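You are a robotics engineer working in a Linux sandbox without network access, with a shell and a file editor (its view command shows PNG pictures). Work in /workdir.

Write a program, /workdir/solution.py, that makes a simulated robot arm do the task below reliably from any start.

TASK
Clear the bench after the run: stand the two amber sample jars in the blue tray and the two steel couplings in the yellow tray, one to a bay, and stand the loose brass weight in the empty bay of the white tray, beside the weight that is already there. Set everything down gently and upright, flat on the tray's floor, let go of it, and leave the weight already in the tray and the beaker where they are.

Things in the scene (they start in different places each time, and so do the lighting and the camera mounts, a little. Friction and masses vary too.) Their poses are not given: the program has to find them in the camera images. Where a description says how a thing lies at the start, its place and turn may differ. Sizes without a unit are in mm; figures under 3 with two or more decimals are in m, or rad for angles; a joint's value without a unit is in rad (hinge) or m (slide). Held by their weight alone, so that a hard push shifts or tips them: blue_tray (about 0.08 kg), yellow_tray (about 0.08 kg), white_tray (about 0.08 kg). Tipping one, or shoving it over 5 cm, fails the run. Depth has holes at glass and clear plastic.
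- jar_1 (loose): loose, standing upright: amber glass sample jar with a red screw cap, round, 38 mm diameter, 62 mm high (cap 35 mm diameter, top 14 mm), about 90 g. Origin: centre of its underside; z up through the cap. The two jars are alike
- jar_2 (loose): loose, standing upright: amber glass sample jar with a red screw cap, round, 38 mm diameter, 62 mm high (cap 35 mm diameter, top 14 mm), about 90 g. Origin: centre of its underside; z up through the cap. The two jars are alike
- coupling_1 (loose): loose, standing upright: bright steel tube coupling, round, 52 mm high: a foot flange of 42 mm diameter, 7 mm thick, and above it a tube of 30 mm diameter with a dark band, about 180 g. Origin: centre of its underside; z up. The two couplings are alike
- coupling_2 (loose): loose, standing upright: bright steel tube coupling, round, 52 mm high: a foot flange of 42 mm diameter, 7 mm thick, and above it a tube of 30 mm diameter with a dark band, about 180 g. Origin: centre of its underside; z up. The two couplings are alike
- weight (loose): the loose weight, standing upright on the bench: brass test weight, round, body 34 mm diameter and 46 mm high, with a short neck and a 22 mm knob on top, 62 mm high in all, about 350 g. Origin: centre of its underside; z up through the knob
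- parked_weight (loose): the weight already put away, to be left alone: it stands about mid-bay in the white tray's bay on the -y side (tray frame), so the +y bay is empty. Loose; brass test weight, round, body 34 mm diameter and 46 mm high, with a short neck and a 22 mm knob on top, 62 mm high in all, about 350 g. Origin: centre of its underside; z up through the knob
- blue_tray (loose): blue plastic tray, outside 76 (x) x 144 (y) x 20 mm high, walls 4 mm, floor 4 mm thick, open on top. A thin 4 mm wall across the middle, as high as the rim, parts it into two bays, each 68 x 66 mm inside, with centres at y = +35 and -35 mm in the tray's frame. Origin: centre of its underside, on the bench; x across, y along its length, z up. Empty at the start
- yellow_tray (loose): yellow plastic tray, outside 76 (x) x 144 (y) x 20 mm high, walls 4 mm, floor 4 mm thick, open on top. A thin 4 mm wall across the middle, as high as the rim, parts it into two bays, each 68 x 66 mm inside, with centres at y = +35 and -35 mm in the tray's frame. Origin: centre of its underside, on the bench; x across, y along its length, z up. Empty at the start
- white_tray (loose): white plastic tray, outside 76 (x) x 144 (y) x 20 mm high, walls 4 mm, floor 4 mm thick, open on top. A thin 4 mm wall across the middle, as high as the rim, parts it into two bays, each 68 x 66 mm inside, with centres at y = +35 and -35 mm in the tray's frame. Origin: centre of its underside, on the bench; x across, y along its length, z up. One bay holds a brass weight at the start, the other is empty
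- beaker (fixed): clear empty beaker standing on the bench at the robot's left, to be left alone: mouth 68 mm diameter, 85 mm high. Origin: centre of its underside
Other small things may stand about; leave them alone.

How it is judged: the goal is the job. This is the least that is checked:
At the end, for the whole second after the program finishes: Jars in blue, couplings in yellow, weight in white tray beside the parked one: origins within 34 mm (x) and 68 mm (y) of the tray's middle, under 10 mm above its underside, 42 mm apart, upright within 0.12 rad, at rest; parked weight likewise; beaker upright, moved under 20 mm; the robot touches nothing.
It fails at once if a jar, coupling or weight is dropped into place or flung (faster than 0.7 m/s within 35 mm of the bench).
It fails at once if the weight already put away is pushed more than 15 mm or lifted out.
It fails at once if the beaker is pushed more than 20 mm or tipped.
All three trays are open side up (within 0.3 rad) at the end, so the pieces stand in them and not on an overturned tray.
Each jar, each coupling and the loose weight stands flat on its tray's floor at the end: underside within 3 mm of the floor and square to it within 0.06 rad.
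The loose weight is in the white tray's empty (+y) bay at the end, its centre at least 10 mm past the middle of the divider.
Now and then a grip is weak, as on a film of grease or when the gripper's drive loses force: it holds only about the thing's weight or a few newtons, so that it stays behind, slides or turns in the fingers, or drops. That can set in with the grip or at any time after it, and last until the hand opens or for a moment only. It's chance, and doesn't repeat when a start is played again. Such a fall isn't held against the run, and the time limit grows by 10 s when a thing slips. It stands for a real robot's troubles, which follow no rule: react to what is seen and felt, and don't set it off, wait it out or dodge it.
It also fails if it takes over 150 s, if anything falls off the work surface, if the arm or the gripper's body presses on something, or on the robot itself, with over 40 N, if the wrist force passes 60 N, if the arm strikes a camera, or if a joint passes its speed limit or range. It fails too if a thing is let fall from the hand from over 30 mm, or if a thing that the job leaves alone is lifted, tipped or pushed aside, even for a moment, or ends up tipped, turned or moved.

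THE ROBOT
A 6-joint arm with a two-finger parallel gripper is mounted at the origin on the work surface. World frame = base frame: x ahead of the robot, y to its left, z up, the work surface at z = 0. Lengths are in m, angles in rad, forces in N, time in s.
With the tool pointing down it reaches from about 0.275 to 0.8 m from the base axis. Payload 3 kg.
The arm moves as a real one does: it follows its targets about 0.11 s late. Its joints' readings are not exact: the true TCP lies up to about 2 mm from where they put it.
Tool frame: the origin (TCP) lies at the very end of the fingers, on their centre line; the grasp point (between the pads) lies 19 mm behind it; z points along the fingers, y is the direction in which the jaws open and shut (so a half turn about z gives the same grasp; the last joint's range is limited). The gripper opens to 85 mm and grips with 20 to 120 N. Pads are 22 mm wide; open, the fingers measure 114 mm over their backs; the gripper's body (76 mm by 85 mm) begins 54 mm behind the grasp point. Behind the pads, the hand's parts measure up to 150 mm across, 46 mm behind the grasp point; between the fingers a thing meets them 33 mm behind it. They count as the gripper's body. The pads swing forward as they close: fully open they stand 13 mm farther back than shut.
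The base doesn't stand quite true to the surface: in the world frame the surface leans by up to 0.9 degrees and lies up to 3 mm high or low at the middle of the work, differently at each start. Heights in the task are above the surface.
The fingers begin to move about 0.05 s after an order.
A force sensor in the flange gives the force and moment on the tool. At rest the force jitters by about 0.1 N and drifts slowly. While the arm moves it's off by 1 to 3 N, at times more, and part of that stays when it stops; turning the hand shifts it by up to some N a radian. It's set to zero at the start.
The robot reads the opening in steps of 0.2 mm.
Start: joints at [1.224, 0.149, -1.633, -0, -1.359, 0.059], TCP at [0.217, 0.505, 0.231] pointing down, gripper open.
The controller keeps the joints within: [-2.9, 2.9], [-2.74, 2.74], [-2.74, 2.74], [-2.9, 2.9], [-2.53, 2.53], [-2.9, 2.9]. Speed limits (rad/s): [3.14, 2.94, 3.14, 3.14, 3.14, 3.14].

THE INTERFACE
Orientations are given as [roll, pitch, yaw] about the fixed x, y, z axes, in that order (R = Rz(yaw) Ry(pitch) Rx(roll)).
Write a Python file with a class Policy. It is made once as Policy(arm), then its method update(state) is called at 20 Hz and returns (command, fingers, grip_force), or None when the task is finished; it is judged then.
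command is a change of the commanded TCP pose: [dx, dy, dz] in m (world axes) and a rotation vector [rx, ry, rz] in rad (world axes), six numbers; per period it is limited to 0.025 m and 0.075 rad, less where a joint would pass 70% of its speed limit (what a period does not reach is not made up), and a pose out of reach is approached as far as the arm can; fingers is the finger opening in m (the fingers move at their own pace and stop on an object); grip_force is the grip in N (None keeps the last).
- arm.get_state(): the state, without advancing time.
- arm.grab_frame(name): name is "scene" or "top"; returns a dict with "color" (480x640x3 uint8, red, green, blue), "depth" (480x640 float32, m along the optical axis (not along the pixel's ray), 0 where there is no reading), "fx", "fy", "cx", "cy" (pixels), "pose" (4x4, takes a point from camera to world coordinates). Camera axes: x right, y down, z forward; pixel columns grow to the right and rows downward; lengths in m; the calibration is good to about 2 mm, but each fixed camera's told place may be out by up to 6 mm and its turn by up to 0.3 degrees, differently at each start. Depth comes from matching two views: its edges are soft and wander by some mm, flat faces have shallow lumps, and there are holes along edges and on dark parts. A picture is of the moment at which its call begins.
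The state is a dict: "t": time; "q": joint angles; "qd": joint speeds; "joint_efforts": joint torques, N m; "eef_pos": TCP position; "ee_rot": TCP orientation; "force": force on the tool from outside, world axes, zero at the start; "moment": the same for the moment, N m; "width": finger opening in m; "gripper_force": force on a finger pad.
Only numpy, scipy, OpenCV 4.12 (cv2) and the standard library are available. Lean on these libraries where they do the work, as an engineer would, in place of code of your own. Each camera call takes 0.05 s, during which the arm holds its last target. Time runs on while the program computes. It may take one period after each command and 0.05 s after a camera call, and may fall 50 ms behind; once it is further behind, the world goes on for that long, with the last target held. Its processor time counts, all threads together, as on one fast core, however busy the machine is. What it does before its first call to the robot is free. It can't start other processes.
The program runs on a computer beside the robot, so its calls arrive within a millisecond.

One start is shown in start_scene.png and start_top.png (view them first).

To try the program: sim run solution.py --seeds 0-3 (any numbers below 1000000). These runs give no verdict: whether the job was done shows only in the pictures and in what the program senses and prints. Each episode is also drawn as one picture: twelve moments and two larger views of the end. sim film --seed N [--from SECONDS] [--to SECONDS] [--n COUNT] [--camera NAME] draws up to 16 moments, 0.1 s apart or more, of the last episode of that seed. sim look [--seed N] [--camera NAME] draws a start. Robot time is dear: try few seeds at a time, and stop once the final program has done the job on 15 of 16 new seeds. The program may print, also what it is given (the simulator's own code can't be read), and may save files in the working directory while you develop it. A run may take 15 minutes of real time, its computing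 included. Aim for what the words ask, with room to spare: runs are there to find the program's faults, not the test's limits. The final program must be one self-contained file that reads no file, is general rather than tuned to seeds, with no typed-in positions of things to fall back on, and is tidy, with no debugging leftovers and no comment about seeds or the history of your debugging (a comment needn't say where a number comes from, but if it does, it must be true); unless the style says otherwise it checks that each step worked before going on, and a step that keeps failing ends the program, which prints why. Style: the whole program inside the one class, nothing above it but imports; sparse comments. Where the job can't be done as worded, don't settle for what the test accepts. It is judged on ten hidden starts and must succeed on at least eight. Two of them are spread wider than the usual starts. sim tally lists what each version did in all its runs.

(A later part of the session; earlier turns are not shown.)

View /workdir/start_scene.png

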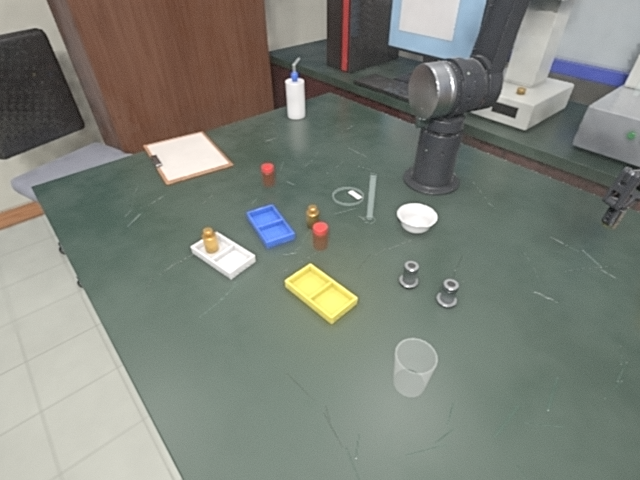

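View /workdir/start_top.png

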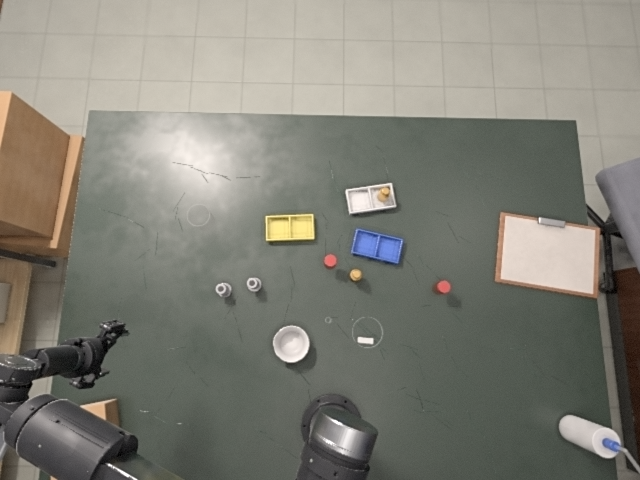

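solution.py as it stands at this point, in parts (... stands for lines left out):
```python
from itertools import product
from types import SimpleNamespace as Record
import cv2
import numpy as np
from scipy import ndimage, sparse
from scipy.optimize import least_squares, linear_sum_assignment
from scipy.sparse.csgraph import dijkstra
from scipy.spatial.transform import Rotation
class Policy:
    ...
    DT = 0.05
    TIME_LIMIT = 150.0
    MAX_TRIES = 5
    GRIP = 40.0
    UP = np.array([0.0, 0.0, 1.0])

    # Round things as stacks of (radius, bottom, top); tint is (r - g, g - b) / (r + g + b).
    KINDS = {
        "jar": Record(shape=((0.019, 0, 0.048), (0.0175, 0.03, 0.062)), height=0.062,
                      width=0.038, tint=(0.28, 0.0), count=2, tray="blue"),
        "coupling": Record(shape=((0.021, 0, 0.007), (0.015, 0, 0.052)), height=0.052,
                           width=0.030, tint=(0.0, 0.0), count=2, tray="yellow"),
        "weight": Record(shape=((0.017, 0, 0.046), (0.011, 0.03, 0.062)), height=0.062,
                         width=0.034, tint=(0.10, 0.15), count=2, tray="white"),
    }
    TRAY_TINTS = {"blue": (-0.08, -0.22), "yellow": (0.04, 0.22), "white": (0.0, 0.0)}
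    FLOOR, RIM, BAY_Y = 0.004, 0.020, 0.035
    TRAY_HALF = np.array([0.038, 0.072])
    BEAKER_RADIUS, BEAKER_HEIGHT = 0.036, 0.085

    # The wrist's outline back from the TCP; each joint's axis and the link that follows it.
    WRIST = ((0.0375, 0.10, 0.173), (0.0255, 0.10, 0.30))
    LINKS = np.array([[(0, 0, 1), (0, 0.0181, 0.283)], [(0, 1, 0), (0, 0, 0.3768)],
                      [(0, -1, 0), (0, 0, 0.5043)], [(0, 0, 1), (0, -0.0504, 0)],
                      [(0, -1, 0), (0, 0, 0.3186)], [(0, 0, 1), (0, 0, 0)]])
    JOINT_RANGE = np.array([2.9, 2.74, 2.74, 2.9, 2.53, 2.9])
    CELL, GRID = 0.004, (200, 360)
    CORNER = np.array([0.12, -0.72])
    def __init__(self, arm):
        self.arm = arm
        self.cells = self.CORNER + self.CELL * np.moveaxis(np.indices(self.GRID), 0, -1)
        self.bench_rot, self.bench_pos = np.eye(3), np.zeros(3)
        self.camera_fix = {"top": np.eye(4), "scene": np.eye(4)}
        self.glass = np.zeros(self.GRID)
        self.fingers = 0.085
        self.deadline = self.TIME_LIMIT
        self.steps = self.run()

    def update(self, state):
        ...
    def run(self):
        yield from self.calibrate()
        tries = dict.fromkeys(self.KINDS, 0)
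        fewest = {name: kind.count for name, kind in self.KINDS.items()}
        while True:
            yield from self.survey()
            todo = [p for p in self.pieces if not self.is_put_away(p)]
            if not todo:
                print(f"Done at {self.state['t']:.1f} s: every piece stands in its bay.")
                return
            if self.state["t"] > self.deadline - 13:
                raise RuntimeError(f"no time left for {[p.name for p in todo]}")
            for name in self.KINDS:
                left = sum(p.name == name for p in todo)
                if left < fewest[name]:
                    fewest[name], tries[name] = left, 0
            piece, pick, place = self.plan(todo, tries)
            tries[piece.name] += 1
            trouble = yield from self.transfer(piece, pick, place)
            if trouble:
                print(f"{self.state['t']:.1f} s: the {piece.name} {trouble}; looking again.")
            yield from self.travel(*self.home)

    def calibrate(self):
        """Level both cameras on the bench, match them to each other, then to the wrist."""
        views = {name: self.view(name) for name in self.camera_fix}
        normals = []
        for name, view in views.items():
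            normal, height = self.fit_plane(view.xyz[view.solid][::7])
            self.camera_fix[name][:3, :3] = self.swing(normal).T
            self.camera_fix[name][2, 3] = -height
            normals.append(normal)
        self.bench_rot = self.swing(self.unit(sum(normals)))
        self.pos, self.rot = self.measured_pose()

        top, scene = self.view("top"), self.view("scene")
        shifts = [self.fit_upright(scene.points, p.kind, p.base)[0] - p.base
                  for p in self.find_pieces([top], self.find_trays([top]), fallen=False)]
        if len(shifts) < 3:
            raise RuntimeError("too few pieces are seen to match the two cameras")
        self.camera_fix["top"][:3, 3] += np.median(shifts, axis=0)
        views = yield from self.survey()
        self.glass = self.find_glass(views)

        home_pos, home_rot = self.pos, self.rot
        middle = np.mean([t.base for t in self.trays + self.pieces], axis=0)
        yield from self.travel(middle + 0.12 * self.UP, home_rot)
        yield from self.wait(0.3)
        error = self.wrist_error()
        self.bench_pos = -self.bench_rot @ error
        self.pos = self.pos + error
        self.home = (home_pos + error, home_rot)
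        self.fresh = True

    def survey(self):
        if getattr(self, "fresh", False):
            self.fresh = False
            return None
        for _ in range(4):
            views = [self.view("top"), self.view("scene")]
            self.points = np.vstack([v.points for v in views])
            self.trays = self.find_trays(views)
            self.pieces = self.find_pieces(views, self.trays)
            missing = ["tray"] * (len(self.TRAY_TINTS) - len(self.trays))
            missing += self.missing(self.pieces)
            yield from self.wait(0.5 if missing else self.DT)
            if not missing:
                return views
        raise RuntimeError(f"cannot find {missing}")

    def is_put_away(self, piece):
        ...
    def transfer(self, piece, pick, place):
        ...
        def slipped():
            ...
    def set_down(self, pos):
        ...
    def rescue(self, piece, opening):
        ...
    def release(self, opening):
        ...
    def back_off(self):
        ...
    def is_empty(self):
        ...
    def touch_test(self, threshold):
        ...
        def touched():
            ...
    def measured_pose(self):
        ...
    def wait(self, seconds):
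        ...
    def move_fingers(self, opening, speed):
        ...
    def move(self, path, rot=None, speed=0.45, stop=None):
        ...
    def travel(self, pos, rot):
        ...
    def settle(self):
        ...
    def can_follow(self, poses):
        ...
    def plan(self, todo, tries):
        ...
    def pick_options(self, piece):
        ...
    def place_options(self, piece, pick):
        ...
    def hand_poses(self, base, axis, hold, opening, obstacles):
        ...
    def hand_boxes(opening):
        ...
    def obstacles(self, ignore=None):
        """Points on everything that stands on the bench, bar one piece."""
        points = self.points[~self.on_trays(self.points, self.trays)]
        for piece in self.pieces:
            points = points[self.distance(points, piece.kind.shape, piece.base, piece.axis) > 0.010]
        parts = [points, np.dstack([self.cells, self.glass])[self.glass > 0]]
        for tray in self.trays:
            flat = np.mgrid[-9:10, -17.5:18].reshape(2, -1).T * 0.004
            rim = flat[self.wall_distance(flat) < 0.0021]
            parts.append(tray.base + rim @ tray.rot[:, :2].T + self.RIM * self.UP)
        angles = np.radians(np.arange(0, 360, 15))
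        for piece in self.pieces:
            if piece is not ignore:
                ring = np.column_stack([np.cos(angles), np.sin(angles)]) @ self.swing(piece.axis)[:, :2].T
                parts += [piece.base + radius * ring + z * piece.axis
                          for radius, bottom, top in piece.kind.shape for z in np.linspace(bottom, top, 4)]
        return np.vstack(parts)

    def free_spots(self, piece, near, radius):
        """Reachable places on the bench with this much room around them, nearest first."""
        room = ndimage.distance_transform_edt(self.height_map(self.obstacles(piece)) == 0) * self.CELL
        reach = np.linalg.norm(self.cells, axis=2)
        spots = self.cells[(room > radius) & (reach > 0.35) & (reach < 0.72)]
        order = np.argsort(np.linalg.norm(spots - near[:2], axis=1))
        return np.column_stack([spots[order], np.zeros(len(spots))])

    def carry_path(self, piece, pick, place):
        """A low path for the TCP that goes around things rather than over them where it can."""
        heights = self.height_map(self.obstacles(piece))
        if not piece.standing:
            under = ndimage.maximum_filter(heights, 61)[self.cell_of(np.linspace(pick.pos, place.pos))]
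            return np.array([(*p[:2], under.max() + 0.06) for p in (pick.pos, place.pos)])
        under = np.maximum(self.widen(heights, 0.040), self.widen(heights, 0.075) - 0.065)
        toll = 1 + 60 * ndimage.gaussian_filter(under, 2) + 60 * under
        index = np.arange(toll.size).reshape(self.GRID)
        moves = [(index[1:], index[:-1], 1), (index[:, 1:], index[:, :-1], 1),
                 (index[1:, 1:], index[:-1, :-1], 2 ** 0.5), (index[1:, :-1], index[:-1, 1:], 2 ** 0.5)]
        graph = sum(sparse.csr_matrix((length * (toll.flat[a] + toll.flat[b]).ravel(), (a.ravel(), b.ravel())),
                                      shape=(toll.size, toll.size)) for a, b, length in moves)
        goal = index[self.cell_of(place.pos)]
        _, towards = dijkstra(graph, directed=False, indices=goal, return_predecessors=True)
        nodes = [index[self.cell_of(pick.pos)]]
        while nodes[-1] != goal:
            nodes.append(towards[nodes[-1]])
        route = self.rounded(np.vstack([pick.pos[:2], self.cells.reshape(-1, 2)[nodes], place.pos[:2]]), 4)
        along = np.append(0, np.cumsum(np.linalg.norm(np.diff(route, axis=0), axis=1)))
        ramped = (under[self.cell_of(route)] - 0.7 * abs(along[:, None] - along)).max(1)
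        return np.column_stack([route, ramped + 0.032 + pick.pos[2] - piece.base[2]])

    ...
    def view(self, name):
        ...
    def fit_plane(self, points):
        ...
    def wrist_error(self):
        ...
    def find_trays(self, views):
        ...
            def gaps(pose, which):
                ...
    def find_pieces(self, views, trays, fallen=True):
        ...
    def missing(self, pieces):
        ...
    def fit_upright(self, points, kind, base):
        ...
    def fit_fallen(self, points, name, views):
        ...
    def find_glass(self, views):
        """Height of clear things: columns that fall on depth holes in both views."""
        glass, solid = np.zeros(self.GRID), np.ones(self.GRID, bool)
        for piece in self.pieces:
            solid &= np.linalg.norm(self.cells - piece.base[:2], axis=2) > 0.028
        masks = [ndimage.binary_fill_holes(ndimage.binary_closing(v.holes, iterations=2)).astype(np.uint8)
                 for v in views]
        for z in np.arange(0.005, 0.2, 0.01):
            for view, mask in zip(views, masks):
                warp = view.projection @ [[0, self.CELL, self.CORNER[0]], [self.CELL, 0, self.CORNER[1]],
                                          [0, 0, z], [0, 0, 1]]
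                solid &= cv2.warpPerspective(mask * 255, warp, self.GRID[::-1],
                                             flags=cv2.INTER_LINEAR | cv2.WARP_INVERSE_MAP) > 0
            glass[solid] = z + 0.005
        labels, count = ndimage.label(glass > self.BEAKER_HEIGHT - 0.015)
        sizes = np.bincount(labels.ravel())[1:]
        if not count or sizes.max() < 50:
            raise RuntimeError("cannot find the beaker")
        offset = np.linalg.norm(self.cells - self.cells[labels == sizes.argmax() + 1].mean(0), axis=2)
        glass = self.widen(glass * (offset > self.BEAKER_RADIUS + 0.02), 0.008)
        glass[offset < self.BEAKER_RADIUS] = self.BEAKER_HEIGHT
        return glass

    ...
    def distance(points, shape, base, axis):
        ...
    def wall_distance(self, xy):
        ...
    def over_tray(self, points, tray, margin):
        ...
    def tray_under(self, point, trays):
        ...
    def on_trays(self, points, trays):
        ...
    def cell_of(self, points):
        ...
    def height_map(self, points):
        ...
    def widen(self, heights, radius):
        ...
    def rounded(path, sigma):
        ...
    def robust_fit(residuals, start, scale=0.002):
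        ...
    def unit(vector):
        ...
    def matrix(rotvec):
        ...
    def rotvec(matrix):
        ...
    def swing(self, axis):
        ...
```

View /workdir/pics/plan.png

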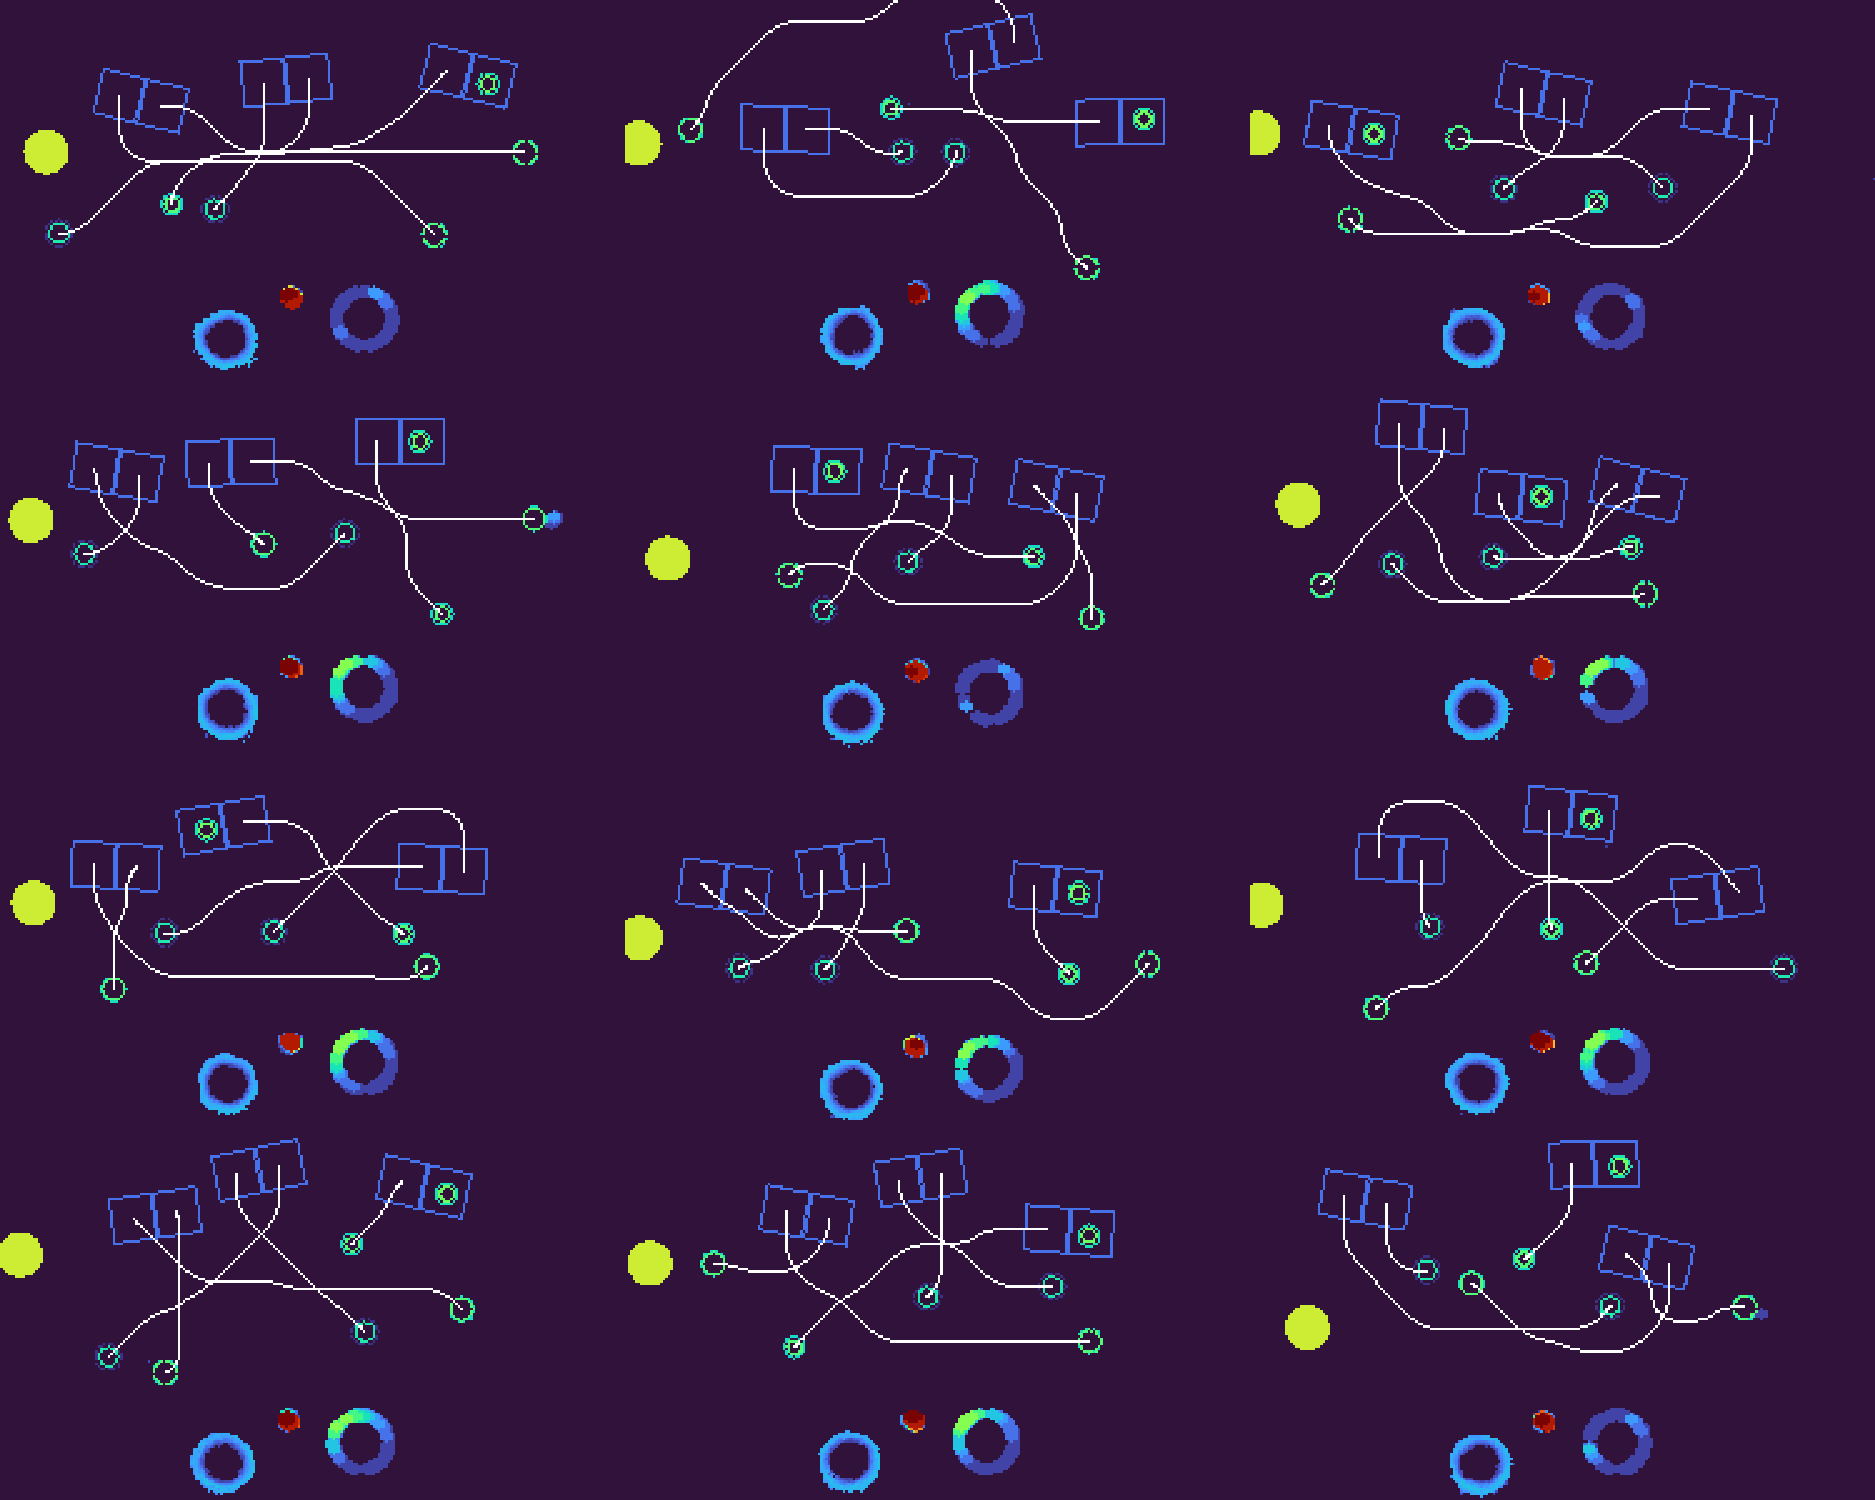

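```bash
cd /workdir; python3 - <<'E'
s=open('solution.py').read()
def rep(a,b):
    global s
    assert s.count(a)==1,a
    s=s.replace(a,b)
rep("""        index = np.arange(toll.size)""","""        toll += 20 * ((self.reach < 0.32) | (self.reach > 0.76))
        index = np.arange(toll.size)""")
rep("""        reach = np.linalg.norm(self.cells, axis=2)
        spots = self.cells[(room > radius) & (reach > 0.35) & (reach < 0.72)]""","""        spots = self.cells[(room > radius) & (self.reach > 0.35) & (self.reach < 0.72)]""")
rep("""        self.bench_rot, self.bench_pos = np.eye""","""        self.reach = np.linalg.norm(self.cells, axis=2)
        self.bench_rot, self.bench_pos = np.eye""")
rep("""        for piece in self.pieces:
            solid &= np.linalg.norm(self.cells - piece.base[:2], axis=2) > 0.028
""","")
rep("""        glass = self.widen(glass * (""","""        for piece in self.pieces:
            glass[np.linalg.norm(self.cells - piece.base[:2], axis=2) < 0.045] = 0
        glass = self.widen(glass * (""")
rep("""        while True:
            yield from self.survey()
""","""        while True:
""")
rep("""            yield from self.travel(*self.home)
""","""            yield from self.travel(*self.home)
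            yield from self.survey()
""")
rep("""        self.fresh = True
""","")
rep("""        if getattr(self, "fresh", False):
            self.fresh = False
            return None
""","")
rep("tint=(0.28, 0.0)","tint=(0.22, 0.01)");rep("tint=(0.10, 0.15)","tint=(0.08, 0.13)")
rep("""(-0.08, -0.22), "yellow": (0.04, 0.22)""","""(-0.06, -0.16), "yellow": (0.03, 0.15)""")
open('solution.py','w').write(s)
E
cat > wrap.py <<'E'

import pickle, os, time
np.set_printoptions(precision=1,suppress=True,linewidth=200)
Base=Policy
class Policy(Base):
    def __init__(s,arm):
        class A:
            def grab_frame(_,n):
                f=arm.grab_frame(n); s.fr[n]=(s.fr.get(n,[])+[f])[-3:]; return f
            def get_state(_): return arm.get_state()
        s.fr={};s.log=[];s.looks=[];s.last=None
        super().__init__(A())
    def update(s,st):
        r=super().update(st)
        s.log.append(dict(st,cmd=np.array(getattr(s,'pos',[0,0,0])),fing=s.fingers))
        if r is None:
            fn='data/run_%06d.pkl'%(time.time()*1000%1e6 if 0 else abs(s.fr['top'][0]['pose'][0,3])*1e7%1e6);print(fn)
            pickle.dump((s.log,s.looks,s.camera_fix,s.glass),open(fn,'wb'))
        return r
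    def wrist_error(s):
        e=super().wrist_error();print('wrist',e*1e3,'bench z mid',(s.bench_rot@([.5,0,0]-e))[2]*1e3);return e
    def survey(s):
        try: v=yield from super().survey()
        finally: s.looks.append(dict(s.fr))
        if s.last is not None:
            p=min(s.pieces,key=lambda p:np.linalg.norm(p.base-s.last))
            print('   look',len(s.looks)-1,'seen-target',(p.base-s.last)[:2]*1e3,'misfit',np.array([p.misfit for p in s.pieces])*1e3,'trayshift',np.array([min(np.linalg.norm(t.base-u.base) for u in s.t0) for t in s.trays])*1e3,[(p.name,p.base*1e3,p.axis*100) for p in s.pieces if not p.standing])
        else: s.t0=s.trays
        return v
    def transfer(s,piece,pick,place):
        print('%.1f'%s.state['t'],piece.name,piece.base*1e3,'->',place.pos*1e3,pick.hold,'cost %.2f'%pick.cost)
        s.last=place.pos
        return (yield from super().transfer(piece,pick,place))
    def set_down(s,pos,*a,**k):
        n=len(s.log);r=yield from super().set_down(pos,*a,**k)
        f=np.array([l['force'][2] for l in s.log[n:]]+[s.state['force'][2]])
        print('   down dz %.1f F %.1f w %.1f'%((s.measured_pose()[0][2]-pos[2])*1e3,f.max()-np.median(f),s.state['width']*1e3));return r
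E
cat solution.py wrap.py > dev.py; time sim run dev.py --seeds 0-3
```

```text
seed 0: stopped at 82.37 s: the program stopped with an error, or used up its computing time (82.37 s, 1.47 s of it while the program computed)
  peaks (forces smoothed over 0.04 s; joint_speed as a share of its limit): {'wrist_N': 18.65, 'joint_speed': 0.38}
  printed:
    Traceback (most recent call last):
      File "/workdir/dev.py", line 675, in update
        pickle.dump((s.log,s.looks,s.camera_fix,s.glass),open(fn,'wb'))
        ~~~~~~~~~~~^^^^^^^^^^^^^^^^^^^^^^^^^^^^^^^^^^^^^^^^^^^^^^^^^^^^
    OSError: [Errno 27] File too large
    wrist [-4.7  0.9 -3.9] bench z mid 2.657111040693027
    3.3 jar [ 386.4 -212.7    0. ] -> [609.3 290.7  26. ] (0.0, 0.036, 0.014) cost 0.00
       down dz -2.8 F 7.3 w 36.6
       look 1 seen-target [0.6 1.2] misfit [1.1 1.2 1.7 1.7 1.8 1.8] trayshift [0.2 0.5 0.2] []
    19.8 jar [ 518.7 -356.5    0. ] -> [592.1 222.9  26. ] (0.0, 0.036, 0.014) cost 0.00
       down dz -3.3 F 8.5 w 36.5
       look 2 seen-target [0.7 2.6] misfit [1.2 1.3 1.5 1.8 1.8 1.9] trayshift [0.2 0.7 0.1] []
    36.8 coupling [389.7 387.6   0. ] -> [636.7 -10.3  26. ] (0.0, 0.036, 0.014) cost 0.00
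       down dz 2.8 F 6.2 w 29.0
       look 3 seen-target [-1.5  2.2] misfit [1.6 1.7 1.7 1.7 1.8 2.1] trayshift [0.5 0.6 0.3] []
    52.6 weight [435.5 207.3   0. ] -> [ 649.4 -233.1   26. ] (0.0, 0.036, 0.014) cost 0.03
       down dz -0.3 F 7.5 w 32.5
       look 4 seen-target [-1.5  0.9] misfit [1.1 1.5 1.5 1.7 2.  2.2] trayshift [0.4 0.7 0.2] []
    68.4 coupling [426.8 138.4   0. ] -> [629.6  58.8  26. ] (0.0, 0.036, 0.014) cost 0.00
       down dz -1.3 F 8.0 w 29.2
       look 5 seen-target [-0.1 -3. ] misfit [1.4 1.6 1.7 1.8 1.8 1.8] trayshift [0.4 0.5 0.2] []
    Done at 82.4 s: every piece stands in its bay.
    data/run_839760.pkl
seed 1: stopped at 80.28 s: the program stopped with an error, or used up its computing time (80.28 s, 1.57 s of it while the program computed)
  peaks (forces smoothed over 0.04 s; joint_speed as a share of its limit): {'wrist_N': 19.19, 'joint_speed': 0.37}
  printed:
    Traceback (most recent call last):
      File "/workdir/dev.py", line 675, in update
        pickle.dump((s.log,s.looks,s.camera_fix,s.glass),open(fn,'wb'))
        ~~~~~~~~~~~^^^^^^^^^^^^^^^^^^^^^^^^^^^^^^^^^^^^^^^^^^^^^^^^^^^^
    OSError: [Errno 27] File too large
    wrist [ 0.9  1.  -5.6] bench z mid -0.6241220933554915
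    3.3 jar [ 332.8 -255.4    0. ] -> [680.5 -71.9  26. ] (0.0, 0.036, 0.014) cost 0.00
       down dz -0.4 F 5.8 w 36.5
       look 1 seen-target [-0.4  1.7] misfit [1.  1.2 1.3 1.7 1.9 2.1] trayshift [0.1 0.5 0.4] []
    18.7 weight [588.9  57.    0. ] -> [ 566.  -273.3   26. ] (0.0, 0.036, 0.014) cost 0.02
       down dz -1.2 F 8.8 w 32.5
       look 2 seen-target [-2.2  3. ] misfit [1.2 1.3 1.5 1.7 2.  2.1] trayshift [0.1 0.5 0.4] []
    33.9 coupling [517.3 -46.2   0. ] -> [556.6 261.3  26. ] (0.0, 0.036, 0.014) cost 0.02
       down dz -3.7 F 9.5 w 29.2
       look 3 seen-target [-1.5 -1.1] misfit [1.1 1.4 1.5 1.7 1.9 2. ] trayshift [0.1 0.1 0.5] []
    48.7 coupling [519.6  39.    0. ] -> [553.3 191.6  26. ] (0.0, 0.036, 0.014) cost 0.00
       down dz -3.1 F 9.2 w 29.2
       look 4 seen-target [-0.7  2.1] misfit [1.2 1.4 1.4 1.9 1.9 2. ] trayshift [0.2 0.1 0.7] []
    62.0 jar [554.8 377.    0. ] -> [ 696.5 -140.1   26. ] (0.0, 0.036, 0.014) cost 0.20
       down dz -0.5 F 8.4 w 36.6
       look 5 seen-target [-1.8  0.5] misfit [1.5 1.5 1.6 1.9 2.  2.4] trayshift [0.1 0.3 0.6] []
    Done at 80.3 s: every piece stands in its bay.
    data/run_808515.pkl
seed 2: ran (7.31 s, 0.56 s of it while the program computed)
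  peaks (forces smoothed over 0.04 s; joint_speed as a share of its limit): {'wrist_N': 1.47, 'joint_speed': 0.49}
  printed:
    wrist [-2.7  5.7  3.1] bench z mid -0.8477932850705175
    3.1 jar [411.3 322.3   0. ] -> [ 573.9 -319.5   26. ] (0.0, 0.036, 0.014) cost 0.00
    Stopped at 6.0 s: the arm does not reach its target
    data/run_744715.pkl
seed 3: ran (24.85 s, 0.8 s of it while the program computed)
  peaks (forces smoothed over 0.04 s; joint_speed as a share of its limit): {'wrist_N': 15.34, 'joint_speed': 0.45}
  printed:
    wrist [ 1.7  4.8 10.4] bench z mid -2.557115752209217
    3.3 jar [ 531.6 -373.2    0. ] -> [620.6 147.9  26. ] (0.0, 0.036, 0.014) cost 0.00
       down dz -0.4 F 8.2 w 36.6
       look 1 seen-target [-1.7  1.1] misfit [1.1 1.2 1.3 1.6 1.8 1.9] trayshift [0.4 0.1 0.3] []
    20.1 weight [ 378.1 -224.7    0. ] -> [ 655.  -122.4   26. ] (0.0, 0.036, 0.014) cost 0.00
    Stopped at 23.6 s: the arm does not reach its target
    data/run_730054.pkl
seed 0 drawn, picture: /workdir/pics/film_20_0.png
seed 1 drawn, picture: /workdir/pics/film_20_1.png
seed 2 drawn, picture: /workdir/pics/film_20_2.png
seed 3 drawn, picture: /workdir/pics/film_20_3.png
4 run

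real	1m27.924s
user	0m0.037s
sys	0m0.005s
```

```bash
cd /workdir; ls -la data/run*; python3 - <<'E'
import pickle,numpy as np
np.set_printoptions(precision=4,suppress=True,linewidth=200)
log=pickle.load(open('data/run_744715.pkl','rb'))[0]
for l in log[30::2]: print(round(l['t'],2),l['eef_pos'],l['cmd'],(l['eef_pos']-l['cmd']),l['ee_rot'])
log=pickle.load(open('data/run_730054.pkl','rb'))[0]
for l in log[-40::2]: print(round(l['t'],2),l['eef_pos'],l['cmd'],(l['eef_pos']-l['cmd']),l['ee_rot'])
np.set_printoptions(precision=1)
for l in log[100:330:3]: print(round(l['t'],2),l['eef_pos']*1e3,l['force'],round(l['width']*1e3,1),round(l['gripper_force'],1))
E
```

View /workdir/pics/film_20_1.png

```text
-rw-r--r-- 1 agent agent 26629225 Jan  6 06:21 data/run_730054.pkl
-rw-r--r-- 1 agent agent 13531645 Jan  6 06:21 data/run_744715.pkl
-rw-r--r-- 1 agent agent 67108864 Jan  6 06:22 data/run_808515.pkl
-rw-r--r-- 1 agent agent 67108864 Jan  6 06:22 data/run_839760.pkl
2.67 [0.4906 0.0947 0.1309] [0.5103 0.0724 0.121 ] [-0.0198  0.0223  0.0099] [-3.1397  0.0014  1.1652]
2.77 [0.5015 0.0778 0.1264] [0.5119 0.0702 0.1204] [-0.0104  0.0077  0.006 ] [-3.139   0.0018  1.1639]
2.87 [0.5073 0.0703 0.1245] [0.5119 0.0702 0.1204] [-0.0046  0.0001  0.0041] [-3.1394  0.0014  1.1635]
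2.97 [0.5093 0.0691 0.1244] [0.5119 0.0702 0.1204] [-0.0026 -0.0011  0.004 ] [-3.1404  0.0007  1.1649]
3.07 [0.5101 0.0693 0.1247] [0.5085 0.0774 0.1235] [ 0.0016 -0.0082  0.0012] [-3.1413  0.0001  1.166 ]
3.61 [0.5113 0.0689 0.1243] [0.5055 0.0852 0.1234] [ 0.0058 -0.0163  0.0009] [-3.1415 -0.      1.1629]
3.71 [0.5112 0.0705 0.1243] [0.4999 0.0991 0.1232] [ 0.0113 -0.0285  0.0011] [ 3.1413 -0.0002  1.133 ]
3.81 [0.5094 0.0799 0.124 ] [0.492  0.1192 0.1229] [ 0.0174 -0.0392  0.0011] [ 3.1412 -0.0004  1.0837]
3.91 [0.5032 0.096  0.1234] [0.4822 0.1439 0.1226] [ 0.021  -0.0479  0.0008] [-3.1412  0.0003  1.0106]
4.01 [0.4947 0.118  0.1234] [0.4723 0.1686 0.1222] [ 0.0223 -0.0506  0.0011] [-3.1414  0.0001  0.9166]
4.11 [0.4855 0.1424 0.1236] [0.4625 0.1933 0.1219] [ 0.0229 -0.0509  0.0017] [ 3.1412 -0.0009  0.8148]
4.21 [0.4761 0.1672 0.1237] [0.4527 0.2181 0.1215] [ 0.0234 -0.0508  0.0022] [ 3.141  -0.0022  0.7105]
4.31 [0.4664 0.1926 0.1237] [0.4429 0.2428 0.1211] [ 0.0235 -0.0502  0.0025] [-3.1403 -0.0039  0.6045]
4.41 [0.456  0.2171 0.1236] [0.4331 0.2675 0.1208] [ 0.0229 -0.0504  0.0029] [-3.1392 -0.005   0.4988]
4.51 [0.4446 0.2409 0.1237] [0.4233 0.2923 0.1202] [ 0.0213 -0.0513  0.0035] [-3.1379 -0.0057  0.3929]
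4.61 [0.4348 0.2656 0.124 ] [0.4144 0.3146 0.1147] [ 0.0204 -0.0489  0.0093] [-3.1362 -0.0074  0.2871]
4.71 [0.4261 0.2899 0.1221] [0.4116 0.3216 0.0986] [ 0.0145 -0.0316  0.0235] [-3.1336 -0.0095  0.1865]
4.81 [0.4209 0.3064 0.1123] [0.4114 0.3222 0.087 ] [ 0.0096 -0.0159  0.0254] [-3.1304 -0.0119  0.1057]
4.91 [0.4214 0.3134 0.1012] [0.4113 0.3223 0.082 ] [ 0.01   -0.0089  0.0192] [-3.1262 -0.0156  0.0461]
5.01 [0.4212 0.3142 0.0925] [0.4113 0.3223 0.082 ] [ 0.0098 -0.0081  0.0105] [-3.1261 -0.0145  0.0109]
5.11 [0.4194 0.3139 0.0887] [0.4113 0.3223 0.082 ] [ 0.008  -0.0084  0.0067] [-3.1275 -0.0117 -0.0008]
5.21 [0.4172 0.3146 0.0874] [0.4113 0.3223 0.082 ] [ 0.0059 -0.0077  0.0054] [-3.1272 -0.0091 -0.0026]
5.31 [0.4158 0.3152 0.0867] [0.4113 0.3223 0.082 ] [ 0.0045 -0.0071  0.0047] [-3.1276 -0.008  -0.0015]
5.41 [0.4131 0.316  0.0852] [0.4113 0.3223 0.082 ] [ 0.0018 -0.0063  0.0032] [-3.128  -0.0049  0.0007]
5.51 [0.4116 0.3163 0.0844] [0.4113 0.3223 0.082 ] [ 0.0003 -0.0059  0.0024] [-3.1285 -0.0032  0.0021]
5.61 [0.4114 0.3165 0.0843] [0.4113 0.3223 0.082 ] [ 0.     -0.0058  0.0023] [-3.1285 -0.0031  0.0024]
5.71 [0.4112 0.3164 0.0839] [0.4113 0.3223 0.082 ] [-0.0001 -0.0058  0.0019] [-3.1289 -0.0025  0.0024]
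5.81 [0.411  0.3163 0.0832] [0.4113 0.3223 0.082 ] [-0.0003 -0.006   0.0012] [-3.1298 -0.0015  0.0024]
5.91 [0.411  0.3162 0.0831] [0.4113 0.3223 0.082 ] [-0.0004 -0.0061  0.0011] [-3.13   -0.0013  0.0024]
6.01 [0.411  0.3162 0.0831] [0.4113 0.3223 0.082 ] [-0.0004 -0.006   0.0011] [-3.13   -0.0013  0.0024]
21.6 [0.3175 0.0445 0.203 ] [ 0.3358 -0.0252  0.2027] [-0.0183  0.0697  0.0003] [-3.1408 -0.0063  0.5248]
21.7 [0.3247 0.0005 0.1986] [ 0.3451 -0.0689  0.1999] [-0.0204  0.0694 -0.0013] [-3.1403 -0.0051  0.4628]
21.8 [ 0.3337 -0.0425  0.1953] [ 0.3544 -0.1127  0.1971] [-0.0207  0.0702 -0.0019] [-3.1386 -0.0055  0.4002]
21.9 [ 0.3437 -0.0858  0.1931] [ 0.3636 -0.1564  0.1943] [-0.02    0.0705 -0.0013] [-3.1385 -0.0068  0.3379]
22.0 [ 0.3535 -0.1292  0.1906] [ 0.3729 -0.2     0.1909] [-0.0194  0.0708 -0.0002] [-3.1379 -0.0078  0.2758]
22.1 [ 0.3633 -0.1727  0.1878] [ 0.3781 -0.2244  0.1604] [-0.0147  0.0517  0.0274] [-3.1374 -0.0087  0.2135]
22.2 [ 0.3729 -0.2099  0.1738] [ 0.3781 -0.2247  0.124 ] [-0.0052  0.0149  0.0498] [-3.1397 -0.0124  0.1501]
22.3 [ 0.3783 -0.2241  0.1415] [ 0.3781 -0.2247  0.0988] [0.0002 0.0006 0.0427] [-3.1413 -0.017   0.094 ]
22.4 [ 0.3781 -0.2251  0.1104] [ 0.3781 -0.2247  0.0848] [-0.     -0.0004  0.0256] [-3.1387 -0.015   0.0543]
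22.5 [ 0.3777 -0.2248  0.0898] [ 0.3781 -0.2247  0.082 ] [-0.0005 -0.0001  0.0078] [-3.1374 -0.0136  0.028 ]
22.6 [ 0.3778 -0.2249  0.0804] [ 0.3781 -0.2247  0.082 ] [-0.0003 -0.0001 -0.0016] [-3.1373 -0.0139  0.0149]
22.7 [ 0.3777 -0.2254  0.0783] [ 0.3781 -0.2247  0.082 ] [-0.0005 -0.0006 -0.0037] [-3.1379 -0.0151  0.0097]
22.8 [ 0.3772 -0.2262  0.0778] [ 0.3781 -0.2247  0.082 ] [-0.0009 -0.0015 -0.0042] [-3.1384 -0.0161  0.0063]
22.9 [ 0.3761 -0.2277  0.0772] [ 0.3781 -0.2247  0.082 ] [-0.002  -0.003  -0.0048] [-3.1386 -0.0165  0.0019]
23.0 [ 0.3745 -0.2297  0.076 ] [ 0.3781 -0.2247  0.082 ] [-0.0036 -0.0049 -0.006 ] [-3.1382 -0.0158 -0.0038]
23.1 [ 0.3738 -0.2301  0.0753] [ 0.3781 -0.2247  0.082 ] [-0.0044 -0.0054 -0.0067] [-3.1377 -0.0148 -0.0055]
23.2 [ 0.3737 -0.2302  0.0752] [ 0.3781 -0.2247  0.082 ] [-0.0044 -0.0054 -0.0068] [-3.1377 -0.0147 -0.0057]
23.3 [ 0.3737 -0.2302  0.0752] [ 0.3781 -0.2247  0.082 ] [-0.0044 -0.0054 -0.0068] [-3.1377 -0.0147 -0.0057]
23.4 [ 0.3737 -0.2302  0.0752] [ 0.3781 -0.2247  0.082 ] [-0.0044 -0.0054 -0.0068] [-3.1377 -0.0147 -0.0057]
23.5 [ 0.3737 -0.2302  0.0752] [ 0.3781 -0.2247  0.082 ] [-0.0044 -0.0054 -0.0068] [-3.1377 -0.0147 -0.0057]
6.61 [ 529.3 -375.3   46.6] [ 0.7 -0.8  0.1] 64.0 0.0
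6.76 [ 529.4 -375.3   39.4] [ 0.7 -1.3 -0.4] 64.0 0.0
6.91 [ 529.6 -375.3   32.2] [ 0.2 -1.4 -0.5] 64.0 0.0
7.06 [ 529.7 -375.3   25. ] [ 0.6 -2.  -0.2] 64.0 0.0
7.21 [ 529.6 -375.2   18.7] [ 1.  -0.9 -0.7] 64.0 0.0
7.36 [ 529.6 -375.1   17.5] [-0.2 -1.7 -1.1] 55.1 0.0
7.51 [ 529.6 -375.1   17.5] [-0.2 -2.  -1.2] 46.1 0.0
7.66 [ 529.7 -375.2   17.6] [ 0.2 -1.4  5.1] 37.4 16.6
7.81 [ 529.7 -375.2   17.7] [-0.4 -1.  14.8] 36.6 39.4
7.96 [ 529.7 -375.2   17.7] [-0.1 -1.1 14.7] 36.6 39.4
8.11 [ 529.7 -375.2   17.7] [ 0.1 -1.  14.9] 36.6 39.4
8.26 [ 529.7 -375.2   17.7] [-0.1 -1.3  8. ] 36.6 38.9
8.41 [ 527.4 -373.6   23. ] [ 0.5 -2.3 -2.3] 36.6 40.1
8.56 [ 526.5 -373.1   34.8] [ 0.8 -1.1 -2.8] 36.6 40.1
8.71 [ 528.5 -374.3   46.5] [ 0.2 -1.1 -1.5] 36.6 40.1
8.86 [ 529.  -374.2   52.1] [ 1.2 -2.3 -2.3] 36.6 40.1
9.01 [ 517.9 -362.9   50.8] [ 1.3 -2.4 -2.1] 36.6 40.1
9.16 [ 502.4 -346.9   50.3] [ 0.2 -1.9 -2.3] 36.6 40.1
9.31 [ 486.6 -329.3   50.5] [-0.  -2.1 -1.6] 36.6 40.1
9.46 [ 474.4 -309.2   50.6] [-0.3 -2.3 -1.9] 36.6 40.1
9.61 [ 470.2 -286.2   50.8] [-0.1 -2.5 -1.6] 36.6 40.1
9.76 [ 470.1 -261.9   50. ] [ 0.1 -1.7 -1. ] 36.6 40.1
9.91 [ 470.  -237.4   49.4] [ 0.1 -1.9 -1.4] 36.6 40.1
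10.06 [ 469.8 -213.2   49.3] [ 0.1 -1.3 -2.6] 36.6 40.1
10.21 [ 466.9 -189.5   49. ] [ 0.3 -1.8 -2.2] 36.6 40.1
10.36 [ 456.9 -167.8   48.7] [ 0.4 -2.4 -2.3] 36.6 40.1
10.51 [ 442.  -149.1   48.5] [-0.1 -1.3 -1.3] 36.6 40.1
10.66 [ 426.8 -130.7   48.4] [ 0.5 -1.9 -2.2] 36.6 40.1
10.81 [ 416.5 -110.1   48.6] [-0.4 -2.  -2.4] 36.6 40.1
10.96 [413.9 -86.9  48.8] [-0.3 -1.6 -2.1] 36.6 40.1
11.11 [413.6 -63.1  48.8] [ 0.  -1.9 -1.8] 36.6 40.1
11.26 [413.5 -39.3  48.8] [-0.2 -1.5 -2.6] 36.6 40.1
11.41 [413.5 -15.5  48.9] [ 0.1 -1.4 -2.1] 36.6 40.1
11.56 [413.4   8.3  49. ] [-0.1 -1.6 -2.1] 36.6 40.1
11.71 [412.4  31.9  49. ] [-0.1 -1.3 -1. ] 36.6 40.1
11.86 [410.2  55.2  49. ] [ 0.1 -1.4 -2.8] 36.6 40.1
12.01 [412.8  78.5  49.6] [-0.5 -1.5 -2.4] 36.6 40.1
12.16 [424.6 100.   50.4] [ 0.2 -1.9 -1.9] 36.6 40.1
12.31 [442.  118.6  50.4] [-0.6 -1.7 -1.9] 36.6 40.1
12.46 [460.1 134.4  50.7] [-0.4 -1.8 -2.9] 36.6 40.1
12.61 [481.2 144.9  51.3] [-0.1 -1.9 -3. ] 36.6 40.1
12.76 [503.5 151.6  51.9] [-0.2 -1.5 -2.2] 36.6 40.1
12.91 [523.6 152.5  60.1] [ 1.2 -1.8 -2.8] 36.6 40.1
13.06 [545.1 153.1  71.7] [-0.2 -1.5 -1. ] 36.6 40.1
13.21 [568.6 153.4  73.5] [-0.6 -0.8 -1.7] 36.6 40.1
13.36 [591.8 153.4  73.5] [ 1.  -1.6 -1.6] 36.6 40.1
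13.51 [609.  153.4  73.3] [ 1.  -0.4 -1.7] 36.6 40.1
13.66 [616.2 150.6  72.4] [ 0.6 -0.9 -1. ] 36.6 40.1
13.81 [616.2 147.4  68. ] [-0.4 -1.7 -1. ] 36.6 40.1
13.96 [618.8 146.7  60.7] [ 0.2 -1.6 -1.1] 36.6 40.1
14.11 [619.5 146.4  57.7] [-0.2 -0.8 -2.1] 36.6 40.1
14.26 [619.9 146.4  57.7] [-0.3 -0.9 -1.8] 36.6 40.1
14.41 [619.2 146.2  55.9] [ 0.5 -1.9 -1.7] 36.6 40.1
14.56 [618.6 145.6  52.6] [-0.5 -1.5 -2.2] 36.6 40.1
14.71 [618.5 145.6  50. ] [-0.7 -0.9 -2. ] 36.6 40.1
14.86 [618.5 145.6  47.7] [ 0.4 -2.1 -1.5] 36.6 40.1
15.01 [618.5 145.6  45.3] [-0.5 -2.  -2. ] 36.6 40.1
15.16 [618.6 145.6  43. ] [ 0.5 -1.7 -1.1] 36.6 40.1
15.31 [618.6 145.6  40.7] [-0.3 -1.1 -1.6] 36.6 40.1
15.46 [618.6 145.6  38.3] [ 0.5 -2.  -2.1] 36.6 40.1
15.61 [618.7 145.6  36. ] [-0.1 -1.1 -1.3] 36.6 40.1
15.76 [618.7 145.6  33.7] [ 1.7 -1.6 -1.7] 36.6 40.1
15.91 [618.7 145.6  31.3] [ 0.5 -1.7 -1.4] 36.6 40.1
16.06 [618.8 145.6  29. ] [-0.1 -2.  -2.2] 36.6 40.1
16.21 [618.7 145.6  27.6] [-0.  -2.  -1.5] 36.6 40.1
16.36 [618.8 145.7  27. ] [-0.1 -2.  -1.2] 36.6 40.1
16.51 [618.8 145.7  26.3] [-0.2 -1.9 -1.4] 36.6 40.1
16.66 [618.8 145.7  25.5] [-0.6 -1.6 -1.6] 36.6 40.1
16.81 [618.9 145.7  25.3] [-1.7 -2.7  6.6] 36.6 40.9
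16.96 [619.2 145.8  24.3] [-0.1 -0.8  0.2] 44.1 0.0
17.11 [618.9 145.7  23.7] [ 0.5 -1.1 -0.2] 55.8 0.0
17.26 [618.9 145.7  23.7] [ 0.3 -1.1 -0.1] 56.0 0.0
17.41 [618.9 145.7  23.7] [ 0.4 -1.1  0. ] 56.0 0.0
17.56 [617.4 145.2  24.8] [ 0.3 -1.2 -1.5] 56.0 0.0
17.71 [613.6 144.6  39.9] [ 0.5 -1.1 -0.9] 56.0 0.0
17.86 [616.3 145.4  64.2] [-0.3 -1.  -1.1] 56.0 0.0
18.01 [617.9 145.8  80. ] [-0.  -1.7 -0.9] 56.0 0.0
```

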